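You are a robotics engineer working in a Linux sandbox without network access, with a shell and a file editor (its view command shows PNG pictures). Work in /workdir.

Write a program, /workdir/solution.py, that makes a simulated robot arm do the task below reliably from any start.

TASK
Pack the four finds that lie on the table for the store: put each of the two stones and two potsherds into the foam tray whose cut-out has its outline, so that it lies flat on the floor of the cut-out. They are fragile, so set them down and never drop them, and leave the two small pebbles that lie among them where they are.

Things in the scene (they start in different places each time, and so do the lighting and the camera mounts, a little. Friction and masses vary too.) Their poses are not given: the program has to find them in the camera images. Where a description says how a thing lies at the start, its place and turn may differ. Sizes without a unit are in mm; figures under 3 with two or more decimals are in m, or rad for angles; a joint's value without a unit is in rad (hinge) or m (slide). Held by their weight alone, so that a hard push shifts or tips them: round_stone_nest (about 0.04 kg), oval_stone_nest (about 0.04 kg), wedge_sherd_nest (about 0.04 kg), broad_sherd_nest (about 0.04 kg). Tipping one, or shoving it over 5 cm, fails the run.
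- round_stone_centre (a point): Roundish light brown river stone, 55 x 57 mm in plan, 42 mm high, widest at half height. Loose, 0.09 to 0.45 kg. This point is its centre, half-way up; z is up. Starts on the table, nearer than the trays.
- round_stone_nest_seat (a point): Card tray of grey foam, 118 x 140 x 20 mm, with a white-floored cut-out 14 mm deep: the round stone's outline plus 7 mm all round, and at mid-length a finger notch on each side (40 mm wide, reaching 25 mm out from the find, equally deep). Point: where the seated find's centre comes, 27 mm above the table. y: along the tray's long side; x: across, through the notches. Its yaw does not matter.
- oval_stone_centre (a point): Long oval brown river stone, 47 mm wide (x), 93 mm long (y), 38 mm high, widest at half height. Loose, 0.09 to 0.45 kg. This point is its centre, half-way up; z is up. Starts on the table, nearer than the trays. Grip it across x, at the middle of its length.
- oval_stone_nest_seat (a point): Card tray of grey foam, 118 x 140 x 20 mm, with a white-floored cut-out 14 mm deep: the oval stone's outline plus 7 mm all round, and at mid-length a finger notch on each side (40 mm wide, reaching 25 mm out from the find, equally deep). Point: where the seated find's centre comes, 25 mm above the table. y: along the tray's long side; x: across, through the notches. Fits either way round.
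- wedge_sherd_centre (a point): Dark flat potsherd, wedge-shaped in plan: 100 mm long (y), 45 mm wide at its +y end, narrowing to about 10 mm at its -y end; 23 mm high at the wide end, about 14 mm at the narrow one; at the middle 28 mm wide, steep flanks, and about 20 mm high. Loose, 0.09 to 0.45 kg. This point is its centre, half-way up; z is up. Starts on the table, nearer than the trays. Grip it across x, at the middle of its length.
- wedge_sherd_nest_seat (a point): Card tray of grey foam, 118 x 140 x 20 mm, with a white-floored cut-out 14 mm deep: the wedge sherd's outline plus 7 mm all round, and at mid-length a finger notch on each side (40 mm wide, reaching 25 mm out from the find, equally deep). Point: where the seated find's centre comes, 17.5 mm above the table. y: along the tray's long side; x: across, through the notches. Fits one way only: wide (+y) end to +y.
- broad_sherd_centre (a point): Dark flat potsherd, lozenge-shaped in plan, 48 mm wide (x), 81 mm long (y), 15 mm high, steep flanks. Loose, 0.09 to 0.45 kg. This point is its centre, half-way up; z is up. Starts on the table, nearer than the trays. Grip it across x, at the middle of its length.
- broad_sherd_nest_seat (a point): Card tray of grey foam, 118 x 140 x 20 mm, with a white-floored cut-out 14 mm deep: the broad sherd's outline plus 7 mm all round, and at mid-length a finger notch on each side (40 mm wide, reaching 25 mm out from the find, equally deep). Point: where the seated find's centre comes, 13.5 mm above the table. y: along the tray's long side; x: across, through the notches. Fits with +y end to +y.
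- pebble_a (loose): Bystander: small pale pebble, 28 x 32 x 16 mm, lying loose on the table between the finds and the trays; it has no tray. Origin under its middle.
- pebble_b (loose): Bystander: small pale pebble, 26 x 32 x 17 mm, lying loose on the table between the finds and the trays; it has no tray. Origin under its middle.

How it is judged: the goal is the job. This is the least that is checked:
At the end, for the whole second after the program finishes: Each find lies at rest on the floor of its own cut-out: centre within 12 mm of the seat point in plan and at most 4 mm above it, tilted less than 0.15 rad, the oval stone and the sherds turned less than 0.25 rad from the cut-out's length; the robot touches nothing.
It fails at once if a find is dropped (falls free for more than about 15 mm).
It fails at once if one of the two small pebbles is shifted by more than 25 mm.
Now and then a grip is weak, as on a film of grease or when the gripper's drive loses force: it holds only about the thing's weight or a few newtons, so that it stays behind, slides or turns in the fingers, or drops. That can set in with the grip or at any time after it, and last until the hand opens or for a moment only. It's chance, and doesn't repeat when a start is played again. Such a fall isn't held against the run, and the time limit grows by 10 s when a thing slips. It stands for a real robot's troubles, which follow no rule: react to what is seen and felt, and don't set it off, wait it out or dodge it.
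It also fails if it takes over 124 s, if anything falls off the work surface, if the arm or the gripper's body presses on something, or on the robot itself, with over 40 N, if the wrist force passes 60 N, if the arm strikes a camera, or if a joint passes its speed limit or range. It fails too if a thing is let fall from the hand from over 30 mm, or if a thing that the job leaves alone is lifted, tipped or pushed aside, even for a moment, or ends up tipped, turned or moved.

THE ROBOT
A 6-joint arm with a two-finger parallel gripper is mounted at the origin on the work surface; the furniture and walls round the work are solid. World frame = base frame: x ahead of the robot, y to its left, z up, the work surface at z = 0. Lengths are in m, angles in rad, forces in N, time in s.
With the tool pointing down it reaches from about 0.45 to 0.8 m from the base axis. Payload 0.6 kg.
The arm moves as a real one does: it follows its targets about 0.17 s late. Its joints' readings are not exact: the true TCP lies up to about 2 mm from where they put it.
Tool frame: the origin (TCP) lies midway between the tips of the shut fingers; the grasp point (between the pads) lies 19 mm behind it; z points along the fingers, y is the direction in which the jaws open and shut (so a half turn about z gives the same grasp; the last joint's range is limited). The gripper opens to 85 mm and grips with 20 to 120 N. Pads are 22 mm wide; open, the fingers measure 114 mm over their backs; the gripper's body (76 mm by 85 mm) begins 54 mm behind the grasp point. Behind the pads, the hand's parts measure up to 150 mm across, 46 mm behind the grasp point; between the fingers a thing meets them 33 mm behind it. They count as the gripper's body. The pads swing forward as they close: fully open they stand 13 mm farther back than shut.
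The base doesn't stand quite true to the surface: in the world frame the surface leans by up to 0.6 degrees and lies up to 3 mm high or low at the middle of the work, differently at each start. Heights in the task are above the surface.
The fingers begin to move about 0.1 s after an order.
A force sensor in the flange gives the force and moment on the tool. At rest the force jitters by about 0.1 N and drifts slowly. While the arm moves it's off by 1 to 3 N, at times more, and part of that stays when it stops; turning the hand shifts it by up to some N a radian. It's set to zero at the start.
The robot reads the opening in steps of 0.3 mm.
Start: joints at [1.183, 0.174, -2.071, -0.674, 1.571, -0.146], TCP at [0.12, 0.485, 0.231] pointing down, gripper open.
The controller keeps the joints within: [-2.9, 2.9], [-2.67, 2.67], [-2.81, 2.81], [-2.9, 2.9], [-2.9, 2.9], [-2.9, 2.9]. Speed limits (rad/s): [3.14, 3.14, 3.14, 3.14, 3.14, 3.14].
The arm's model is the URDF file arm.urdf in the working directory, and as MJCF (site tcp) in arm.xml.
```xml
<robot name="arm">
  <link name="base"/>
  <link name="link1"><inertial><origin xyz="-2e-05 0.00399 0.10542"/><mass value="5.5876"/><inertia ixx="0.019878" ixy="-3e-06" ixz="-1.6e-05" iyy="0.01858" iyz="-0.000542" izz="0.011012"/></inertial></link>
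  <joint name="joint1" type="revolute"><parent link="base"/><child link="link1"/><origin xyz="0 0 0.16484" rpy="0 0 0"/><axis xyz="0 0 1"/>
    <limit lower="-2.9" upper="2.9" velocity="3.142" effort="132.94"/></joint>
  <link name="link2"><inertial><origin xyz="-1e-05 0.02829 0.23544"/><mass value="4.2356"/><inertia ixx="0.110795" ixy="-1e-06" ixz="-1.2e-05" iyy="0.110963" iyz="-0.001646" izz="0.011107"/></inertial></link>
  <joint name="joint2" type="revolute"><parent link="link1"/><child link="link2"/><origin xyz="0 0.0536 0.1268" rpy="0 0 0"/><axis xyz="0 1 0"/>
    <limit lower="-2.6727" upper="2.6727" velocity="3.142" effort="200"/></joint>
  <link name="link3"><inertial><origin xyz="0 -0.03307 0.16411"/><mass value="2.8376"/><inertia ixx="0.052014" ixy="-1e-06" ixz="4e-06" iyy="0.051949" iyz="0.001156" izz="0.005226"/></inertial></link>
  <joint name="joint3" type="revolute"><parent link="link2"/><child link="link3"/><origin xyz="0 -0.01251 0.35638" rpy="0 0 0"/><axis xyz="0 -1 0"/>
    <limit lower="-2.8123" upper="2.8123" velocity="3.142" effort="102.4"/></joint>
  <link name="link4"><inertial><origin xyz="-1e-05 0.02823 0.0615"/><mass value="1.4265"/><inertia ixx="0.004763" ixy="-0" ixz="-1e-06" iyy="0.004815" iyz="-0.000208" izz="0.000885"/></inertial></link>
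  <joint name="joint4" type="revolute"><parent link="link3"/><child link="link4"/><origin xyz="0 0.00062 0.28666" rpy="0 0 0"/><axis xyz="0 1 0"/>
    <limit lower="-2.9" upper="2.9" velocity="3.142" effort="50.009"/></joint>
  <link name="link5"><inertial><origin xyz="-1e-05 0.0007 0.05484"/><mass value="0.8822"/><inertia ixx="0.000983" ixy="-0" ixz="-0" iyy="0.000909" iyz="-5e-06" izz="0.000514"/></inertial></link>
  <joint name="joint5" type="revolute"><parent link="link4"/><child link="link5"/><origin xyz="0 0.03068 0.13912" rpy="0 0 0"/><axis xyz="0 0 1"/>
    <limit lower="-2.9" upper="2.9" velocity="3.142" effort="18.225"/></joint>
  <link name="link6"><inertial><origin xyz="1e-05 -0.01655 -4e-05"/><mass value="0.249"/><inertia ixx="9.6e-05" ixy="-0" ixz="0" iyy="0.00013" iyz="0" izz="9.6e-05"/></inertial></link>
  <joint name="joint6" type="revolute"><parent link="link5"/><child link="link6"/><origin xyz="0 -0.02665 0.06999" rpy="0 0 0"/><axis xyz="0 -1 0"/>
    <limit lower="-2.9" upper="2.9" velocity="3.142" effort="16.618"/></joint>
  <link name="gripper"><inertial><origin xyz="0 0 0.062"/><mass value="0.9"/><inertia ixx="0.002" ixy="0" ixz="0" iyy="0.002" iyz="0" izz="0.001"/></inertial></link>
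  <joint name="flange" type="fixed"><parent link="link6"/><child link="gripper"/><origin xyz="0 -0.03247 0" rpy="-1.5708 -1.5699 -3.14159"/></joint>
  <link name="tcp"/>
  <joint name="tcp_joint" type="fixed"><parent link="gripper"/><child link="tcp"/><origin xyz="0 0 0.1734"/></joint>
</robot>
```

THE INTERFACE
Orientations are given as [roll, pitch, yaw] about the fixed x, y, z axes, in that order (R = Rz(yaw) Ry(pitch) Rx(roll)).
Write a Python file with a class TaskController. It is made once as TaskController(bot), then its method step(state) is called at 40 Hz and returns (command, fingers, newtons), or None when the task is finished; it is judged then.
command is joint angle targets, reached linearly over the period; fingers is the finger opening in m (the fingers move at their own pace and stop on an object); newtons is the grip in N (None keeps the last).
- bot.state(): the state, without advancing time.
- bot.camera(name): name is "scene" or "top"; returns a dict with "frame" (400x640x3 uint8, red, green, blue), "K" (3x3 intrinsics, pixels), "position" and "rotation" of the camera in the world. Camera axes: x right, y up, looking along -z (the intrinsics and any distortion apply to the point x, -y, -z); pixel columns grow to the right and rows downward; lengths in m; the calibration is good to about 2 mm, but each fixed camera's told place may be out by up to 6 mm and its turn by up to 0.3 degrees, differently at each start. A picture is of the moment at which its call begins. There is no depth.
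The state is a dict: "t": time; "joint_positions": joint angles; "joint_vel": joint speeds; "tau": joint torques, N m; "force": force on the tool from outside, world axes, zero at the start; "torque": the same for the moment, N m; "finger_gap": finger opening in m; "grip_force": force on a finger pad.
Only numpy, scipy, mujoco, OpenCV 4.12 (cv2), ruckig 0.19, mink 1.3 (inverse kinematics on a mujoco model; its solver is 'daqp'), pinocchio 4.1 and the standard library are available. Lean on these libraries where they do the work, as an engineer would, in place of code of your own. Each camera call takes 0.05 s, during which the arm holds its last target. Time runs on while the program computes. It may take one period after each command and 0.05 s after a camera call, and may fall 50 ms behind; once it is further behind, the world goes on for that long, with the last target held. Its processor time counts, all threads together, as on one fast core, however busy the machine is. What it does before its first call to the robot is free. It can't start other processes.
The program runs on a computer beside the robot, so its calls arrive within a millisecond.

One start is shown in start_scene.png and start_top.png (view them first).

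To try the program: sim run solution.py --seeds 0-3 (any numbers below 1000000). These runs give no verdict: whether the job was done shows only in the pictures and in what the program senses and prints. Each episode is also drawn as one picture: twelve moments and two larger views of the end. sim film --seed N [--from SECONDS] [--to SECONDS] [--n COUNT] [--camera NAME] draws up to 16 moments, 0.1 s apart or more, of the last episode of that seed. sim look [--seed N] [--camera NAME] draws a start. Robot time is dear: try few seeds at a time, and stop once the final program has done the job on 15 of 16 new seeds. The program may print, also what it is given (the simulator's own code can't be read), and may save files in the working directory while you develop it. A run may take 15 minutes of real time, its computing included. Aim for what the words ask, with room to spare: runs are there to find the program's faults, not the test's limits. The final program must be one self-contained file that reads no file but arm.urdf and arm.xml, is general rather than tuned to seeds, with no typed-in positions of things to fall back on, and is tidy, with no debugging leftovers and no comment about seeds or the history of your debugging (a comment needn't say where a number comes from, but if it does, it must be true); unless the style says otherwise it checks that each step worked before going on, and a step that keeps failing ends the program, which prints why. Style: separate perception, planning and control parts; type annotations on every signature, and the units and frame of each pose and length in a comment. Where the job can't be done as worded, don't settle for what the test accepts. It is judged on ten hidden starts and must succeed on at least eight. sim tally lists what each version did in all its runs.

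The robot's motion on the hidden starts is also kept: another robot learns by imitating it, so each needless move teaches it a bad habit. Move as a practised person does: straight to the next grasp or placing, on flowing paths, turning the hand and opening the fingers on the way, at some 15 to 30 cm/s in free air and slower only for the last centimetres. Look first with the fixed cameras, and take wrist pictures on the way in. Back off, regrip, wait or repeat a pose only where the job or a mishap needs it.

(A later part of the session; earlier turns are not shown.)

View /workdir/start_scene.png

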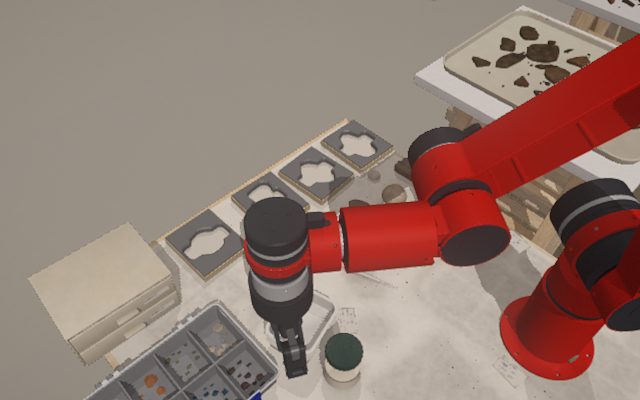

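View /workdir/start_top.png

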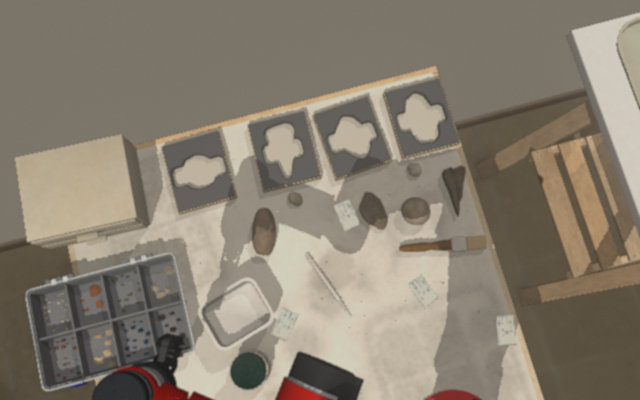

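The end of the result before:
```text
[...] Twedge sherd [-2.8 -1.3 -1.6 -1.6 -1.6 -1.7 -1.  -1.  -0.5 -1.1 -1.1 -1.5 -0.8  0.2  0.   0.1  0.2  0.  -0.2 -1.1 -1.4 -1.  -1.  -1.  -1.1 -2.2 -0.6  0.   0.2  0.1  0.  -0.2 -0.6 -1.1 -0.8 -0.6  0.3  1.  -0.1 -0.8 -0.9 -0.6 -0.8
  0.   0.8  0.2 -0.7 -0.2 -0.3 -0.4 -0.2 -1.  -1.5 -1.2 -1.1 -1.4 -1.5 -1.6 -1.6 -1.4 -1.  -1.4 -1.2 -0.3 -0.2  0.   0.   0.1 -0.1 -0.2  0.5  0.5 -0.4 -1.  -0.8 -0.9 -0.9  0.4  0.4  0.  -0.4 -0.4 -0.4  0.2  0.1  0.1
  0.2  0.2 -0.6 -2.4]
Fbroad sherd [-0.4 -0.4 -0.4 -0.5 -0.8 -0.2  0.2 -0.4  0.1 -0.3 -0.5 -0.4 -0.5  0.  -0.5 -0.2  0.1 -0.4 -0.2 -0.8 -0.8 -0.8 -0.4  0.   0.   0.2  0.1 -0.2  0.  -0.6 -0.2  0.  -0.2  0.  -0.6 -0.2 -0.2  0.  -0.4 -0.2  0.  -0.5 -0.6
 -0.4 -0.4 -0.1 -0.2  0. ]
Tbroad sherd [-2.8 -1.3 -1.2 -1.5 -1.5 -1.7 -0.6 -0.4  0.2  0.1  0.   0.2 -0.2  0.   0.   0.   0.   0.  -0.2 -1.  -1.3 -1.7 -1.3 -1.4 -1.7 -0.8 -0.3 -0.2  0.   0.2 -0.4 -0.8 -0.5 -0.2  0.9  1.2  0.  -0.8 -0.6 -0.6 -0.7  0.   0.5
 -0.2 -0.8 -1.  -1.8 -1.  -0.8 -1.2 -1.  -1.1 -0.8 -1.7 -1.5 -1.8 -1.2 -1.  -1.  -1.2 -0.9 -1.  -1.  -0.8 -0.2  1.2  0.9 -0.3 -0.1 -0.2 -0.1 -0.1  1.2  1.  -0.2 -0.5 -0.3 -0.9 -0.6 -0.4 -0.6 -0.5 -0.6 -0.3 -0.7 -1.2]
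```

```bash
cd /workdir; python - <<'E'
import pickle,textwrap,numpy as np,cv2,p1
O=pickle.load(open('data/out.pkl','rb'))
s=open('p1.py').read()
def rep(a,b):
    global s
    assert s.count(a)==1,a
    s=s.replace(a,b)
def fmt(P):
    t=textwrap.fill(', '.join('%g,_%g'%(round(float(x),1)+0,round(float(y),1)+0) for x,y in P),96,initial_indent=' '*8,subsequent_indent=' '*8,break_on_hyphens=False)
    return 'polygon(\n'+t.replace('_',' ')+')'
def shrink(P,d):
    p,n=p1.resample(P,.0003);return cv2.approxPolyDP(((p-n*d)*1e3).astype('f4'),.4,True)[:,0]
F=p1.FINDS
out='# Outlines and cut-outs are traced from averaged top-camera pictures.\nFINDS = (\n'
for k,f,sym in zip('rowb',F,('0.0','np.pi','2 * np.pi','2 * np.pi')):
    o='ellipse(0.0555, 0.0555)' if k=='r' else fmt(shrink(f.outline,.0005 if k!='b' else .0003))
    out+=f'    Kind("{f.name}", height={f.height}, flat={f.flat}, symmetry={sym}, outline={o}, cutout={fmt(O[k][1])}),\n'
out+=')\nPEBBLE = Kind("pebble", height=0.017, flat=False, symmetry=np.pi, outline=ellipse(0.027, 0.031))\n'
s=s[:s.index("# The three long")]+out+s[s.index("\n\ndef rotate"):]
s=s[:s.index("def cutout(")]+s[s.index("# ------------------------------------------------------------------------------------ kinematics"):]
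rep("""NOTCH_WIDTH = 0.040         # m, own y
NOTCH_REACH = 0.025         # m out from the find
""","")
rep("""    outline: Array    # m, own frame, anticlockwise polygon
""","")
rep("""again; 0 for any
""","""again; 0 for any
    outline: Array    # m, own frame, anticlockwise polygon
    cutout: Array | None = None  # likewise: the wall of the hole in its tray, with the notches
""")
rep("        self.hole = cutout(kind)  # m, own frame\n","")
rep("of_tray(self.hole)","of_tray(kind.cutout)");rep("other.hole","other.kind.cutout")
rep("resample(box(*TRAY_SIZE), 0.02)","resample(0.99 * box(*TRAY_SIZE), 0.02)  # the foam, within its card")
rep("pitch, width = 0.0005, 0.0012","pitch, width = 0.0005, 0.0014")
rep("if m.score > MIN_SCORE), key","if m.score > MIN_PEBBLE_SCORE), key")
rep("in the picture\n","in the picture\nMIN_PEBBLE_SCORE = 0.4                 # pebbles are faint, and better imagined than missed\n")
open('p1.py','w').write(s)
E
sed -i 's/j.hole/j.kind.cutout/' tp.py; export OPENBLAS_NUM_THREADS=1; python tp.py p1 'range(16)'
cat > capfit.py <<'E'
import sys,glob;sys.argv=['','p1']
from tp import *
sh,log=pickle.load(open(glob.glob('data/e*')[0],'rb'))
# cap height and radius from both cameras
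for c in('top','scene'):
  for r in (.030,.031,.032,.033,.034):
    S.CAP_RADIUS=r;o=[]
    for s in sh[1:]:
        st,C=s[c];v=S.View(C,st['joint_positions'],kin);cap=v.tcp-.28*v.tool_axes[:,2]
        m=S.Registration.find_cap(v,cap,cap[:2],.014);o.append(np.r_[(m.pose[:2]-cap[:2])*1e3,m.score])
    o=np.array(o);print(c,r,o[:,2].mean().round(2),o[:,0].round(1),o[:,1].round(1))
from kin import *
for r in(.36,.38,.4,.42,.44):
    q=np.array([0,.6,-2.3,-1.3,1.571,0])
    for z in(.005,.1): q=S.Kinematics().solve(np.array([r,.05,z,-1.4]),q,20);print(r,z,q.round(2))
E
python capfit.py
```

```text
0 0.45s T 0.84/ 175 0.79/  -2 0.82/   1 0.81/   2 F 0.83/  78 0.91/  13 0.89/ -29 0.94/ -18 flip ['0.65', '0.18', '0.54'] P ['0.95', '0.86']
1 0.39s T 0.88/   4 0.81/  -3 0.84/  -5 0.89/  -2 F 0.83/-118 0.93/  33 0.92/  -2 0.95/   2 flip ['0.76', '0.18', '0.50'] P ['0.88', '0.83']
2 0.40s T 0.83/  -0 0.72/   4 0.74/  -5 0.73/   3 F 0.90/  88 0.92/ -54 0.92/ -21 0.93/   8 flip ['0.75', '0.25', '0.53'] P ['0.78', '0.71']
3 0.38s T 0.83/ 177 0.81/  -1 0.82/  -4 0.74/   2 F 0.79/  83 0.88/  23 0.87/  26 0.95/  25 flip ['0.71', '0.15', '0.52'] P ['0.79', '0.77']
4 0.41s T 0.84/   2 0.81/  -4 0.86/   4 0.85/   2 F 0.84/  77 0.95/ -37 0.93/  24 0.95/  19 flip ['0.71', '0.16', '0.53'] P ['0.85', '0.85']
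5 0.43s T 0.85/-178 0.84/   3 0.85/   5 0.83/  -2 F 0.89/-108 0.88/   8 0.90/  -8 0.93/  17 flip ['0.75', '0.19', '0.54'] P ['0.91', '0.67']
6 0.36s T 0.87/   1 0.84/   5 0.85/   3 0.85/   0 F 0.90/ -97 0.90/   7 0.96/  -7 0.94/  13 flip ['0.72', '0.14', '0.52'] P ['0.88', '0.55']
7 0.35s T 0.81/  -4 0.83/  -0 0.82/  -0 0.82/  -4 F 0.88/  75 0.93/  29 0.93/ -14 0.97/  -7 flip ['0.70', '0.22', '0.56'] P ['0.89', '0.81']
8 0.36s T 0.87/  -4 0.85/  -3 0.78/   1 0.87/  -1 F 0.84/  82 0.86/   1 0.92/ -13 0.95/   2 flip ['0.67', '0.14', '0.54'] P ['0.81', '0.78']
9 0.37s T 0.87/   3 0.87/   5 0.89/  -6 0.84/   3 F 0.70/  65 0.93/  49 0.94/ -40 0.96/  15 flip ['0.68', '0.21', '0.53'] P ['0.87', '0.84']
10 0.40s T 0.85/  -1 0.84/  -3 0.79/  -3 0.83/  -5 F 0.83/-112 0.94/  20 0.93/ -10 0.95/   5 flip ['0.81', '0.12', '0.51'] P ['0.90', '0.71']
11 0.36s T 0.78/  -4 0.82/   1 0.79/  -4 0.78/   5 F 0.82/ -96 0.91/ -22 0.92/  -0 0.93/  17 flip ['0.71', '0.22', '0.53'] P ['0.89', '0.57']
12 0.37s T 0.84/-175 0.84/   5 0.81/  -4 0.75/  -4 F 0.81/  79 0.93/ -23 0.93/   2 0.94/  -6 flip ['0.70', '0.17', '0.53'] P ['0.87', '0.84']
13 0.36s T 0.86/  -3 0.75/   4 0.87/  -5 0.85/  -3 F 0.93/  83 0.89/ -19 0.94/   9 0.96/  10 flip ['0.71', '0.17', '0.51'] P ['0.93', '0.86']
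14 0.36s T 0.86/  -0 0.83/  -4 0.81/   2 0.79/  -1 F 0.69/  68 0.89/  23 0.93/  17 0.96/  24 flip ['0.69', '0.18', '0.56'] P ['0.93', '0.67']
15 0.36s T 0.85/-175 0.87/   3 0.84/   3 0.84/  -3 F 0.88/ -98 0.94/  -9 0.96/  18 0.94/  19 flip ['0.71', '0.19', '0.54'] P ['0.96', '0.74']
top 0.03 0.81 [5.4 5.4 5.3 4.  4.5 5.2 6.1 6. ] [ 1.6  0.9 -0.5 -1.4 -1.1 -0.7 -0.2  0.9]
top 0.031 0.92 [4.7 4.5 4.2 3.1 3.1 4.  4.9 5.4] [ 0.4  0.  -0.5 -0.5 -0.7 -0.7 -0.5 -0.2]
top 0.032 0.95 [4.1 3.3 2.8 2.1 2.1 2.8 3.5 4.5] [-0.6 -0.7 -0.3  0.4 -0.4 -0.7 -1.  -1. ]
top 0.033 0.86 [3.3 2.5 1.6 1.  0.9 1.4 2.4 3.5] [-1.4 -1.   0.2  1.   0.  -0.5 -1.  -1.8]
top 0.034 0.74 [ 1.8  1.1  0.5  0.1 -0.3  0.3  1.4  2.2] [-1.9 -1.7  0.7  1.8  0.2 -0.5 -1.6 -2.1]
scene 0.03 0.88 [ -4.5  -6.   -7.5 -10.  -10.3  -8.7  -7.   -5.4] [-1.9 -1.  -0.3  1.2  0.7 -0.9 -1.2 -2.1]
scene 0.031 0.93 [ -5.8  -7.   -8.4 -11.1 -11.5 -10.   -8.3  -6.8] [-1.7 -1.   0.   1.9  1.2 -0.2 -1.3 -2.3]
scene 0.032 0.91 [ -7.   -8.2 -10.  -11.9 -13.1 -11.2  -9.8  -8. ] [-1.7 -1.   0.7  2.5  1.9  0.2 -1.2 -2.5]
scene 0.033 0.83 [ -8.   -9.5 -11.  -13.  -14.  -12.4 -11.   -9.5] [-1.4 -1.   0.9  3.5  2.5  0.3 -1.  -2.5]
scene 0.034 0.74 [ -9.5 -10.7 -12.6 -13.8 -15.6 -13.5 -12.2 -10.5] [-1.7 -0.5  0.7  4.2  2.5  0.7 -0.7 -2.5]
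0.36 0.005 [-0.06  1.02 -2.7  -2.15  1.57 -0.23]
0.36 0.1 [-0.06  0.41 -2.71 -1.55  1.57 -0.23]
0.38 0.005 [-0.06  0.96 -2.63 -2.02  1.57 -0.23]
0.38 0.1 [-0.06  0.41 -2.64 -1.49  1.57 -0.23]
0.4 0.005 [-0.06  0.92 -2.56 -1.91  1.57 -0.23]
0.4 0.1 [-0.06  0.43 -2.57 -1.43  1.57 -0.23]
0.42 0.005 [-0.05  0.89 -2.5  -1.82  1.57 -0.23]
0.42 0.1 [-0.05  0.44 -2.51 -1.38  1.57 -0.23]
0.44 0.005 [-0.05  0.87 -2.43 -1.73  1.57 -0.22]
0.44 0.1 [-0.05  0.46 -2.44 -1.33  1.57 -0.22]
```

```bash
cd /workdir; sed -i 's/^CAP_RADIUS = 0.0325/CAP_RADIUS = 0.0316/' p1.py; cat > p2.py <<'E'


# -------------------------------------------------------------------------------------- planning

PAD_WIDTH = 0.022         # m
FINGER_THICKNESS = 0.0145  # m
FULL_OPENING = 0.085      # m
HAND_RADIUS = 0.055       # m in plan, round the fingers and a find between them
HEADROOM = 0.010          # m kept above whatever is passed over
CLUTTER_HEIGHT = 0.12     # m, allowance for the unsurveyed things round the work
WRIST_RANGE = 2.6         # rad, used of the last joint's range
TRAVEL_LIMITS = (0.28, 0.9, 6.0)  # m/s, m/s^2, m/s^3
LIFT_LIMITS = (0.20, 0.9, 6.0)
LOWER_LIMITS = (0.18, 0.6, 5.0)
TURN_LEVER = 0.2          # m of travel that take as long as 1 rad of turning


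def pad_setback(opening: float) -> float:
    """How far (m) the fingertips stand behind the TCP at an opening (m); they swing on an arc."""
    link, offset = 0.057, 0.005
    swing = link - np.sqrt(link ** 2 - (np.array([opening, FULL_OPENING]) / 2 - offset) ** 2)
    return float(0.013 * swing[0] / swing[1])


@dataclass(frozen=True)
class Obstacle:
    """Something to keep clear of (m, world frame; top above the table)."""
    outline: Array
    top: float
    hole: Array | None = None

    def distance(self, points: Array) -> Array:
        """Plan distances (m) from points to its material, negative within it."""
        outside = -depth_inside(self.outline, points)
        return outside if self.hole is None else np.maximum(outside, depth_inside(self.hole, points))


@dataclass(frozen=True)
class Grip:
    """How to take a find and set it down: plan poses of the hand (world frame) and widths (m)."""
    pick: Array
    put: Array
    width: float
    opening: float
    room: float  # the least clearance of a finger on its way down


def wrist_turn(spot: Array, jaws: float) -> float:
    """Roughly the last joint's angle (rad) with the hand at a plan position (m, world frame)."""
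    return float(np.arctan2(spot[1], spot[0]) - 0.15 - jaws - np.pi / 2)


def finger_room(pose: Array, opening: float, obstacles: list[Obstacle]) -> float:
    """Clearance (m) round the open fingers with the hand at a plan pose (world frame)."""
    room = np.inf
    for obstacle in obstacles:
        if obstacle.distance([pose[:2]])[0] < 0.09:
            bulge = 0.008 if obstacle.top > 0.03 else 0.0  # the fingers thicken further up
            finger = resample(box(FINGER_THICKNESS + bulge, PAD_WIDTH + bulge), 0.006)[0]
            offset = np.array([(opening + FINGER_THICKNESS + bulge) / 2, 0])
            both = place(np.vstack([finger + offset, finger - offset]), pose)
            room = min(room, obstacle.distance(both).min())
    return float(room)


def plan_grip(kind: Kind, find: Array, seat: Array, jaws: float, obstacles: list[Obstacle]) -> Grip:
    """The grip with room for the fingers and the least turning from the jaws' direction (rad).

    find and seat are plan poses in the world frame.
    """
    left, right = kind.span(PAD_WIDTH)
    width, middle = right - left, np.array([(left + right) / 2, 0.0])
    if kind.symmetry:
        directions = find[2] + np.pi * np.arange(-3, 4)
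    else:
        directions = seat[2] + np.radians(15) * np.arange(-36, 37)
    options = []
    for direction in directions:
        pick = np.r_[place(middle, find), direction]
        turn = wrap(seat[2] - (find[2] if kind.symmetry else direction), kind.symmetry or np.pi)
        put = np.r_[place(middle, seat), direction + turn]
        if max(abs(wrist_turn(pose, pose[2])) for pose in (pick, put)) < WRIST_RANGE:
            options.append((abs(direction - jaws) + 1.5 * abs(turn), pick, put))
    best, best_merit = None, -np.inf
    for turning, pick, put in sorted(options, key=lambda option: option[0]):
        for margin in (0.009, 0.007, 0.005, 0.0035):
            if margin - 0.002 * turning <= best_merit:
                break
            room = min(margin, finger_room(pick, width + 2 * margin, obstacles))
            if room - 0.002 * turning > best_merit:
                best, best_merit = Grip(pick, put, width, width + 2 * margin, room), room - 0.002 * turning
    return best


def plan_order(hand: Array, trips: dict[Job, Grip]) -> list[Job]:
    """The order with the least empty travel from a hand pose; hemmed-in finds go last."""
    def cost(order: tuple[Job, ...]) -> float:
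        starts = [hand[:2]] + [trips[job].put[:2] for job in order]
        return sum(np.linalg.norm(trips[job].pick[:2] - start) + 0.5 * (len(order) - i) * (trips[job].room < 0.005)
                   for i, (job, start) in enumerate(zip(order, starts)))
    return list(min(itertools.permutations(trips), key=cost))


class Stroke:
    """A jerk-limited change of the hand pose; strokes overlap in time to make a flowing path."""

    def __init__(self, change: Array, limits: tuple[float, float, float], end_speed: float = 0.0) -> None:
        """change is a difference of hand poses; end_speed (m/s) is kept up after its end."""
        length = max(float(np.linalg.norm(change[:3])), TURN_LEVER * abs(change[3]), 1e-6)
        request = ruckig.InputParameter(1)
        request.target_position, request.target_velocity = [length], [end_speed]
        request.max_velocity, request.max_acceleration, request.max_jerk = ([limit] for limit in limits)
        self._profile = ruckig.Trajectory(1)
        ruckig.Ruckig(1).calculate(request, self._profile)
        self._direction = change / length
        self.duration = self._profile.duration  # s
        self.begin = 0.0                        # s on its path's clock

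    def at(self, time: float) -> Array:
        """The change of hand pose made by a time (s) on the path's clock."""
        return self._direction * self._profile.at_time(max(time - self.begin, 0.0))[0][0]

    def samples(self) -> tuple[Array, Array]:
        """Times (s) from its beginning, and the changes made by then."""
        times = np.linspace(0, self.duration, 40)
        return times, np.array([self.at(self.begin + time) for time in times])


@dataclass
class Route:
    """A path of the hand from a hand pose: the sum of strokes."""
    start: Array
    strokes: list[Stroke]
    leaves: float = 0.0   # s, when it begins to travel sideways
    arrives: float = 0.0  # s, when it is above its goal

    @property
    def duration(self) -> float:
        """Seconds until the last stroke ends."""
        return max(stroke.begin + stroke.duration for stroke in self.strokes)

    def at(self, time: float) -> Array:
        """The hand pose at a time (s)."""
        return self.start + sum(stroke.at(time) for stroke in self.strokes)

    def amend(self, change: Array, time: float) -> None:
        """Blend in a change of the goal from a time (s) on."""
        self.strokes.append(Stroke(change, TRAVEL_LIMITS))
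        self.strokes[-1].begin = time


def upward(distance: float) -> Array:
    """The change of hand pose for a rise (m)."""
    return np.array([0.0, 0.0, distance, 0.0])


def plan_route(start: Array, goal: Array, obstacles: list[Obstacle], ground: float, end_speed: float = 0.0) -> Route:
    """An arch between two hand poses, as low and as rounded as the obstacles allow.

    ground is the TCP's world z (m) at which the hand or its load would touch the table, and
    end_speed (m/s) the speed at which the hand is still sinking at the goal.
    """
    travel = Stroke((goal - start) * [1, 1, 0, 1], TRAVEL_LIMITS)
    times, moved = travel.samples()
    spots = start[:2] + moved[:, :2]
    tops = np.full(len(spots), TRAY_TOP)
    nearest = np.full(len(spots), np.inf)
    for obstacle in obstacles:
        distance = -depth_inside(obstacle.outline, spots)
        tops = np.where(distance < HAND_RADIUS, np.maximum(tops, obstacle.top), tops)
        nearest = np.minimum(nearest, distance)
    from_start, from_goal = (np.linalg.norm((start + moved - end) * [1, 1, 0, 0.04], axis=1) for end in (start, goal))
    tops[(nearest > 0.06) & (from_start > 0.06) & (from_goal > 0.06)] = CLUTTER_HEIGHT
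    needed = ground + tops + HEADROOM
    apex = max(needed.max() + 0.015, start[2], goal[2])
    lift = Stroke(upward(apex - start[2]), LIFT_LIMITS)
    lower = Stroke(upward(goal[2] - apex), LOWER_LIMITS, end_speed)
    lift_times, risen = lift.samples()
    lower_times, sunk = lower.samples()
    # Each stroke begins as early as it can without the hand being too low anywhere on the way.
    high_from = np.interp(needed, start[2] + risen[:, 2], lift_times)
    high_until = np.interp(-needed, -apex - sunk[:, 2], lower_times)
    travel.begin = np.max((high_from - times)[from_start > 0.003], initial=0.0)
    lower.begin = travel.begin + np.max((times - high_until)[from_goal > 0.002], initial=0.0)
    return Route(start, [lift, travel, lower], travel.begin, travel.begin + travel.duration)


def plan_lookout(view: View, kinematics: Kinematics, hand: Array, joints: Array, spots: Array,
                 height: float) -> Array | None:
    """A nearby hand pose at a world z (m) that leaves plan points (m, seen frame) in the camera's sight."""
    bearing = np.arctan2(hand[1], hand[0])
    places = [rotate([radius, 0.0], angle) for radius in (0.45, 0.53, 0.61)
              for angle in np.clip(bearing + 0.15 * np.arange(-5, 6), 0.0, 0.9)]
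    for spot in sorted(places, key=lambda spot: np.linalg.norm(spot - hand[:2])):
        pose = np.r_[spot, height, hand[3]]
        guess = joints + np.array([1, 0, 0, 0, 0, 1]) * (np.arctan2(spot[1], spot[0]) - bearing)
        if abs(wrist_turn(spot, hand[3])) < WRIST_RANGE + 0.2:
            if not view.hidden(spots, kinematics.capsules(kinematics.solve(pose, guess, 3))).any():
                return pose
    return None


# --------------------------------------------------------------------------------------- control

PERIOD = 0.025        # s
GRIP_FORCE = 45.0     # N
TOUCH_FORCE = 2.5     # N, the rise in upward force that tells of a touch
BUMP_FORCE = 8.0      # N, likewise while moving fast
ENTRY_SPEED = 0.035   # m/s, past the rim of a cut-out
TOUCH_SPEED = 0.014   # m/s, onto a surface
SLIP_GAP = 0.0012     # m of change in the opening that tell of a slip
LOST_GAP = 0.009      # m of closing that tell of a loss


class Mishap(Exception):
    """A step went wrong in a way that a fresh look and another try may mend."""


class Failure(Exception):
    """The job cannot be finished."""


class Arm:
    """Streams hand poses and finger orders to the robot and watches what it feels."""

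    def __init__(self, state: State, kinematics: Kinematics) -> None:
        self._kinematics = kinematics
        self.joints = np.array(state["joint_positions"])  # rad, the last targets
        self.target = kinematics.hand_pose(self.joints)   # the hand pose last ordered
        self.opening = FULL_OPENING                       # m, last ordered
        self.held: float | None = None                    # m, the opening on the find in hand
        self.slipped = False                              # that find has moved in the fingers
        self._lifts: deque[float] = deque(maxlen=20)      # N, recent upward forces
        self.sense(state)

    def sense(self, state: State) -> None:
        """Take in the newest readings."""
        self.state = state
        self.pose = self._kinematics.hand_pose(np.asarray(state["joint_positions"]))  # measured
        self.gap = float(state["finger_gap"])  # m
        self._lifts.append(float(state["force"][2]))

    @property
    def push(self) -> float:
        """How much (N) the upward force has risen over the last half second."""
        lifts = list(self._lifts)
        return float(np.mean(lifts[-2:]) - np.median(lifts[:14]))

    def tick(self, target: Array | None = None) -> Steps[None]:
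        """One control period towards a hand pose, or at rest."""
        if target is not None:
            self.target = target.copy()
            self.joints = self._kinematics.solve(target, self.joints)
        yield self.joints, self.opening, GRIP_FORCE
        if self.held is not None:
            self.slipped |= abs(self.gap - self.held) > SLIP_GAP
            if self.gap < self.held - LOST_GAP:
                raise Mishap("it slipped out of the fingers")

    def wait(self, seconds: float) -> Steps[None]:
        """Keep the targets for a time."""
        for _ in range(round(seconds / PERIOD)):
            yield from self.tick()

    def settle(self, tolerance: float) -> Steps[None]:
        """Let the arm come within a distance (m) of its target."""
        for _ in range(20):
            if np.linalg.norm((self.pose - self.target)[:3]) < tolerance:
                return
            yield from self.tick()

    def stop(self, rise: float = 0.0) -> Steps[None]:
        """Stop sinking at once, and stand a distance (m) above the present height."""
        yield from self.tick(np.r_[self.target[:2], self.pose[2] + rise, self.target[3]])

    def feel_down(self, slow_from: float, lowest: float) -> Steps[bool]:
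        """Sink until something is touched (True) or the TCP is at the world z lowest (m).

        From the world z slow_from (m) down, it goes at touching speed.
        """
        while self.pose[2] > lowest + 0.001:
            if self.push > TOUCH_FORCE:
                return True
            if self.target[2] < self.pose[2] - 0.02:
                raise Mishap("the arm did not follow on the way down")
            speed = np.interp(self.target[2], (slow_from, slow_from + 0.004), (TOUCH_SPEED, ENTRY_SPEED))
            yield from self.tick(self.target - upward(min(speed * PERIOD, self.target[2] - lowest + 0.001)))
        return False

    def close(self, width: float) -> Steps[None]:
        """Grip a find of about this width (m)."""
        self.opening = 0.0
        gaps: deque[float] = deque(maxlen=4)
        for _ in range(50):
            yield from self.tick()
            gaps.append(self.gap)
            if self.gap < width / 2:
                raise Mishap("the fingers closed on nothing")
            if len(gaps) == 4 and np.ptp(gaps) < 0.0004 and self.state["grip_force"] > GRIP_FORCE / 2:
                break
        if abs(self.gap - width) > 0.010:
            raise Mishap(f"the fingers stopped at {self.gap * 1000:.0f} mm, not {width * 1000:.0f} mm")
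        self.held, self.slipped = self.gap, False

    def open(self, opening: float) -> Steps[None]:
        """Let go, up to an opening (m)."""
        self.held, self.opening = None, min(opening, FULL_OPENING)
        for _ in range(40):
            yield from self.tick()
            if self.gap > self.opening - 0.002:
                return
        raise Failure("the fingers do not open")


# ------------------------------------------------------------------------------------------ task

MAX_TRIES = 4          # per find
RELEASE_MARGIN = 0.004  # m, by which each finger opens inside its notch
STONE_TIP_HEIGHT = 0.008  # m above its support, the fingertips on a stone
SHERD_TIP_HEIGHT = 0.002  # m, likewise on a sherd
TABLE_DOUBT = 0.007    # m, how far the table may lie from where it is expected


class TaskController:
    """Packs the finds one by one, checking each by touch and then by sight."""

    def __init__(self, bot: Any) -> None:
        cv2.setNumThreads(1)
        self._bot = bot
        self._kinematics, self._scene, self._registration = Kinematics(), Scene(), Registration()
        self._arm = Arm(bot.state(), self._kinematics)
        self._home = self._arm.target.copy()  # hand pose from which the whole table is in sight
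        self._table = 0.0                     # m, world z of the table as last felt
        self._view = self._picture()
        self._steps = self._run()

    def step(self, state: State) -> Command | None:
        """The next command, or None at the end."""
        self._arm.sense(state)
        return next(self._steps, None)

    def _run(self) -> Steps[None]:
        try:
            self._scene.survey(self._view)
            self._require_all()
            while not all(job.confirmed for job in self._scene.jobs):
                waiting = [job for job in self._scene.jobs if not job.laid]
                if waiting and all(job.find for job in waiting):
                    yield from self._pack_next(waiting)
                else:
                    yield from self._inspect()
            print("All four finds lie in their cut-outs.")
        except Failure as failure:
            print(f"Stopped: {failure}.")

    def _require_all(self) -> None:
        for job in self._scene.jobs:
            if job.tray is None:
                raise Failure(f"the tray for the {job.kind.name} is not to be seen")
        for job in self._scene.jobs:
            if job.find is None:
                raise Failure(f"the {job.kind.name} is not to be seen")

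    def _picture(self) -> View:
        joints = np.array(self._bot.state()["joint_positions"])
        return View(self._bot.camera("top"), joints, self._kinematics)

    def _glance(self) -> None:
        """Take a picture, improve the registration and check the laid finds in sight."""
        self._view = self._picture()
        self._registration.observe(self._view)
        self._scene.confirm(self._view)

    def _world(self, match: Match) -> Array:
        """A match's plan pose in the world frame."""
        return self._registration.to_world(self._view, match.pose, self._table)

    def _obstacles(self, but: Job | None = None) -> list[Obstacle]:
        """Everything surveyed, except one job's find."""
        things = [(PEBBLE, pebble) for pebble in self._scene.pebbles]
        things += [(job.kind, job.find) for job in self._scene.jobs if job.find and job is not but]
        loose = [Obstacle(place(kind.outline, self._world(match)), match.base + kind.height) for kind, match in things]
        trays = [(job.kind.cutout, self._world(job.tray)) for job in self._scene.jobs]
        return loose + [Obstacle(place(box(*TRAY_SIZE), pose), TRAY_TOP, place(hole, pose)) for hole, pose in trays]

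    def _pack_next(self, waiting: list[Job]) -> Steps[None]:
        grips = {job: plan_grip(job.kind, self._world(job.find), self._world(job.tray), self._arm.target[3],
                                self._obstacles(job)) for job in waiting}
        job = plan_order(self._arm.target, grips)[0]
        job.tries += 1
        if job.tries > MAX_TRIES:
            raise Failure(f"the {job.kind.name} is not in its cut-out after {MAX_TRIES} tries")
        try:
            hang = yield from self._pick(job, grips[job])
            yield from self._put(job, grips[job], hang)
        except Mishap as mishap:
            print(f"{job.kind.name}: {mishap}; looking again.")
            yield from self._recover(job, grips[job])

    def _move(self, route: Route, opening: float | None = None, aim: tuple[Match, Array] | None = None) -> Steps[bool]:
        """Follow a route, setting the fingers' opening (m) on the way; True if it ends on a touch.

        aim is the thing that the route leads to, with the plan position (m, world frame) that it was
        planned for. If the camera is not yet registered near there, that is done on the way in.
        """
        arm, time, next_look = self._arm, 0.0, max(route.arrives - 0.35, 0.0)
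        while time < route.duration:
            time += PERIOD
            if opening is not None and time > route.leaves + 0.1:
                arm.opening = opening
            if aim and time > next_look and not self._registration.covers(aim[1]):
                self._view, next_look = self._picture(), time + 0.1
                if self._registration.observe(self._view):
                    route.amend(np.r_[self._world(aim[0])[:2] - aim[1], 0, 0], time)
                    aim = None
                elif not self._registration.stations and time > route.arrives:
                    raise Failure("the camera cannot make out the wrist, so it cannot guide the hand")
            yield from arm.tick(route.at(time))
            if time > route.arrives - 0.3 and arm.target[2] < arm.pose[2] and arm.push > BUMP_FORCE:
                return True
        return False

    def _pick(self, job: Job, grip: Grip) -> Steps[float]:
        """Take hold of a find; returns the TCP's height (m) above the find's underside."""
        arm, kind, base = self._arm, job.kind, job.find.base
        setback = pad_setback(grip.opening)
        swing = setback - pad_setback(grip.width)
        tips = SHERD_TIP_HEIGHT if kind.flat else STONE_TIP_HEIGHT
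        ground = self._table - setback
        # The fingertips feel for the surface beside a thin sherd, and beside anything on a tray.
        feeling = kind.flat or base > 0
        lowest = ground + base + (-0.015 if kind.flat else tips + swing)
        slow_from = ground + base + TABLE_DOUBT - 0.002
        height = ground + (TRAY_TOP if base else 0.0) + TABLE_DOUBT + 0.004 if feeling else lowest
        route = plan_route(arm.target, np.insert(grip.pick, 2, height), self._obstacles(), self._table,
                           ENTRY_SPEED if feeling else 0.0)
        if (yield from self._move(route, grip.opening, (job.find, self._world(job.find)[:2]))):
            yield from arm.stop(0.003)
            raise Mishap("a finger met something on the way down")
        if feeling and (yield from arm.feel_down(slow_from, lowest)):
            if not base:
                if arm.pose[2] > ground + TABLE_DOUBT + 0.003:
                    yield from arm.stop(0.003)
                    raise Mishap("a finger landed on something")
                self._table = arm.pose[2] + setback
            yield from arm.stop(swing + SHERD_TIP_HEIGHT)
        yield from arm.settle(0.003)
        arm.opening = 0.0
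        yield from arm.tick()
        self._glance()
        yield from arm.close(grip.width)
        return arm.pose[2] - self._table - base

    def _put(self, job: Job, grip: Grip, hang: float) -> Steps[None]:
        """Carry the find, held hang (m) below the TCP, to its cut-out and set it down."""
        arm, ground = self._arm, self._table + hang
        seat = self._world(job.tray)
        spot = place(grip.middle, seat)
        floor = ground + TRAY_FLOOR
        goal = np.r_[spot, ground + TRAY_TOP + 0.006, grip.put[2]]
        route = plan_route(arm.target, goal, self._obstacles(job), ground, ENTRY_SPEED)
        touched = yield from self._move(route, aim=(job.tray, seat[:2]))
        touched = touched or (yield from arm.feel_down(floor + 0.004, floor - 0.015))
        yield from arm.stop()
        if not touched:
            raise Mishap("nothing was felt at the floor of the cut-out")
        job.felt_floor = abs(arm.pose[2] - floor) < 0.006 and not job.find.base
        job.laid, job.find = True, Match(job.tray.pose, MIN_SCORE, TRAY_FLOOR)
        arm.held, arm.opening = None, arm.gap + 2 * RELEASE_MARGIN
        yield from arm.tick()
        self._glance()
        yield from arm.open(arm.opening)
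        if not job.felt_floor:
            print(f"{job.kind.name}: it touched down {(arm.pose[2] - floor) * 1000:.0f} mm from the floor's depth.")
            yield from self._inspect()

    def _recover(self, job: Job, grip: Grip) -> Steps[None]:
        """After a mishap: free the fingers, then find out where things are."""
        arm = self._arm
        arm.held = None
        around = place(ellipse(0.2, 0.2), np.r_[arm.pose[:2], 0.0])
        if arm.opening == 0.0 and arm.gap > 0.005:
            yield from arm.open(arm.gap + 2 * RELEASE_MARGIN)
        job.find = None
        yield from self._inspect(around)

    def _inspect(self, spots: Array | None = None) -> Steps[None]:
        """Move out of the camera's way and look at the unconfirmed trays, or at plan points (m, seen frame)."""
        arm, jobs = self._arm, self._scene.jobs
        if spots is None:
            spots = np.vstack([place(1.25 * job.kind.cutout, job.tray.pose) for job in jobs
                               if not job.confirmed and (job.laid or job.find is None)])
        lookout = plan_lookout(self._view, self._kinematics, arm.target, arm.joints, spots, self._table + 0.10)
        for pose in (lookout, self._home):
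            if pose is None:
                continue
            yield from self._move(plan_route(arm.target, pose, self._obstacles(), self._table))
            yield from arm.settle(0.005)
            self._glance()
            if not all(job.confirmed for job in jobs):
                self._scene.survey(self._view)
            if all(job.find and (job.confirmed or not job.laid or any(not other.laid for other in jobs)) for job in jobs):
                return
        self._require_all()
E
python - <<'E'
s=open('p1.py').read()+open('p2.py').read()
def rep(a,b):
    global s
    assert s.count(a)==1,a
    s=s.replace(a,b)
rep('''    def to_world(self''','''    def covers(self, spot: Array) -> bool:
        """Whether the cap has been seen near a plan position (m, world frame)."""
        return any(np.linalg.norm(station - spot) < 0.22 for station in self.stations)

    def to_world(self''')
rep("    put: Array\n","    put: Array\n    middle: Array  # m, own frame: the point midway between the pads\n")
rep("Grip(pick, put, width,","Grip(pick, put, middle, width,")
open('solution.py','w').write(s)
E
cat > dev.py <<'E'
"""development wrapper: logs states and pictures"""
import sys,pickle,time,numpy as np
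sys.path.insert(0,'/workdir')
import solution as S
SCENE=True
class Bot:
    def __init__(s,b): s.b=b;s.shots=[];s.extra=[]
    def state(s): return s.b.state()
    def camera(s,n):
        st=s.b.state();c=s.b.camera(n);s.shots.append((st,c))
        if SCENE and abs(st['joint_vel']).max()<.1:
            st=s.b.state();s.extra.append((st,s.b.camera('scene')))
        return c
class TaskController(S.TaskController):
    def __init__(s,bot): s.B=Bot(bot);s.log=[];super().__init__(s.B)
    def where(s):
        g=s._steps;n=[]
        while g is not None and g.gi_frame is not None: n.append(g.gi_code.co_name);g=g.gi_yieldfrom
        return '/'.join(n[2:-1])
    def save(s):
        n='%d'%(s.B.shots[0][1]['position'][0]*1e6)
        pickle.dump(dict(log=s.log,shots=s.B.shots,extra=s.B.extra),open(f'/workdir/data/r{n}.pkl','wb'));return n
    def step(s,st):
        c=super().step(st);a=s._arm
        s.log.append((st,a.pose.copy(),a.target.copy(),a.opening,s.where()))
        if c is None:
            print('ID',s.save(),'table %.1f'%(s._table*1e3),'cam',(s._registration._offset(s._view,np.array([.5,.2,.02]))*1e3).round(1))
            for j in s._scene.jobs:
                if j.find and j.tray: print(' ',j.kind.name,'tries',j.tries,'floor',j.felt_floor,'off',(S.rotate(j.find.pose[:2]-j.tray.pose[:2],-j.tray.pose[2])*1e3).round(1),'yaw %.3f'%S.wrap(j.find.pose[2]-j.tray.pose[2],np.pi),'misfit %.1f score %.2f %.2f'%(j.misfit(j.find.pose)*1e3,j.find.score,j.tray.score))
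        return c
E
cat > show.py <<'E'
import sys,pickle,numpy as np
np.set_printoptions(suppress=True,linewidth=200)
d=pickle.load(open(f'data/r{sys.argv[1]}.pkl','rb'));a,b,k=float(sys.argv[2]),float(sys.argv[3]),int(sys.argv[4])
for st,p,t,o,w in d['log'][::k]:
    if a<=st['t']<=b: print('%.3f'%st['t'],'%.1f %.1f %.1f %.2f'%(*p[:3]*1e3,p[3]),'tz %.1f o %.1f g %.1f gf %.0f'%(t[2]*1e3,o*1e3,st['finger_gap']*1e3,st['grip_force']),st['force'].round(1),st['torque'].round(2),w)
E
sim run dev.py --seeds 0
```

```text
seed 0: ran (22.81 s, 0.13 s of it while the program computed)
  peaks (forces smoothed over 0.04 s; joint_speed as a share of its limit): {'wrist_N': 11.8, 'joint_speed': 0.34}
  printed:
    All four finds lie in their cut-outs.
    ID 227779 table 3.0 cam [ 3.5 -0.3]
      round stone tries 1 floor True off [-1.2  2.6] yaw -0.163 misfit 2.8 score 0.66 0.80
      oval stone tries 1 floor True off [ 0.2 -1.2] yaw 0.003 misfit 1.2 score 0.92 0.75
      wedge sherd tries 1 floor True off [0.1 0.2] yaw 0.004 misfit 0.2 score 0.84 0.76
      broad sherd tries 1 floor True off [0.7 0.3] yaw 0.000 misfit 0.8 score 0.94 0.80
seed 0 drawn, picture: /workdir/pics/film_22_0.png
1 run
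```

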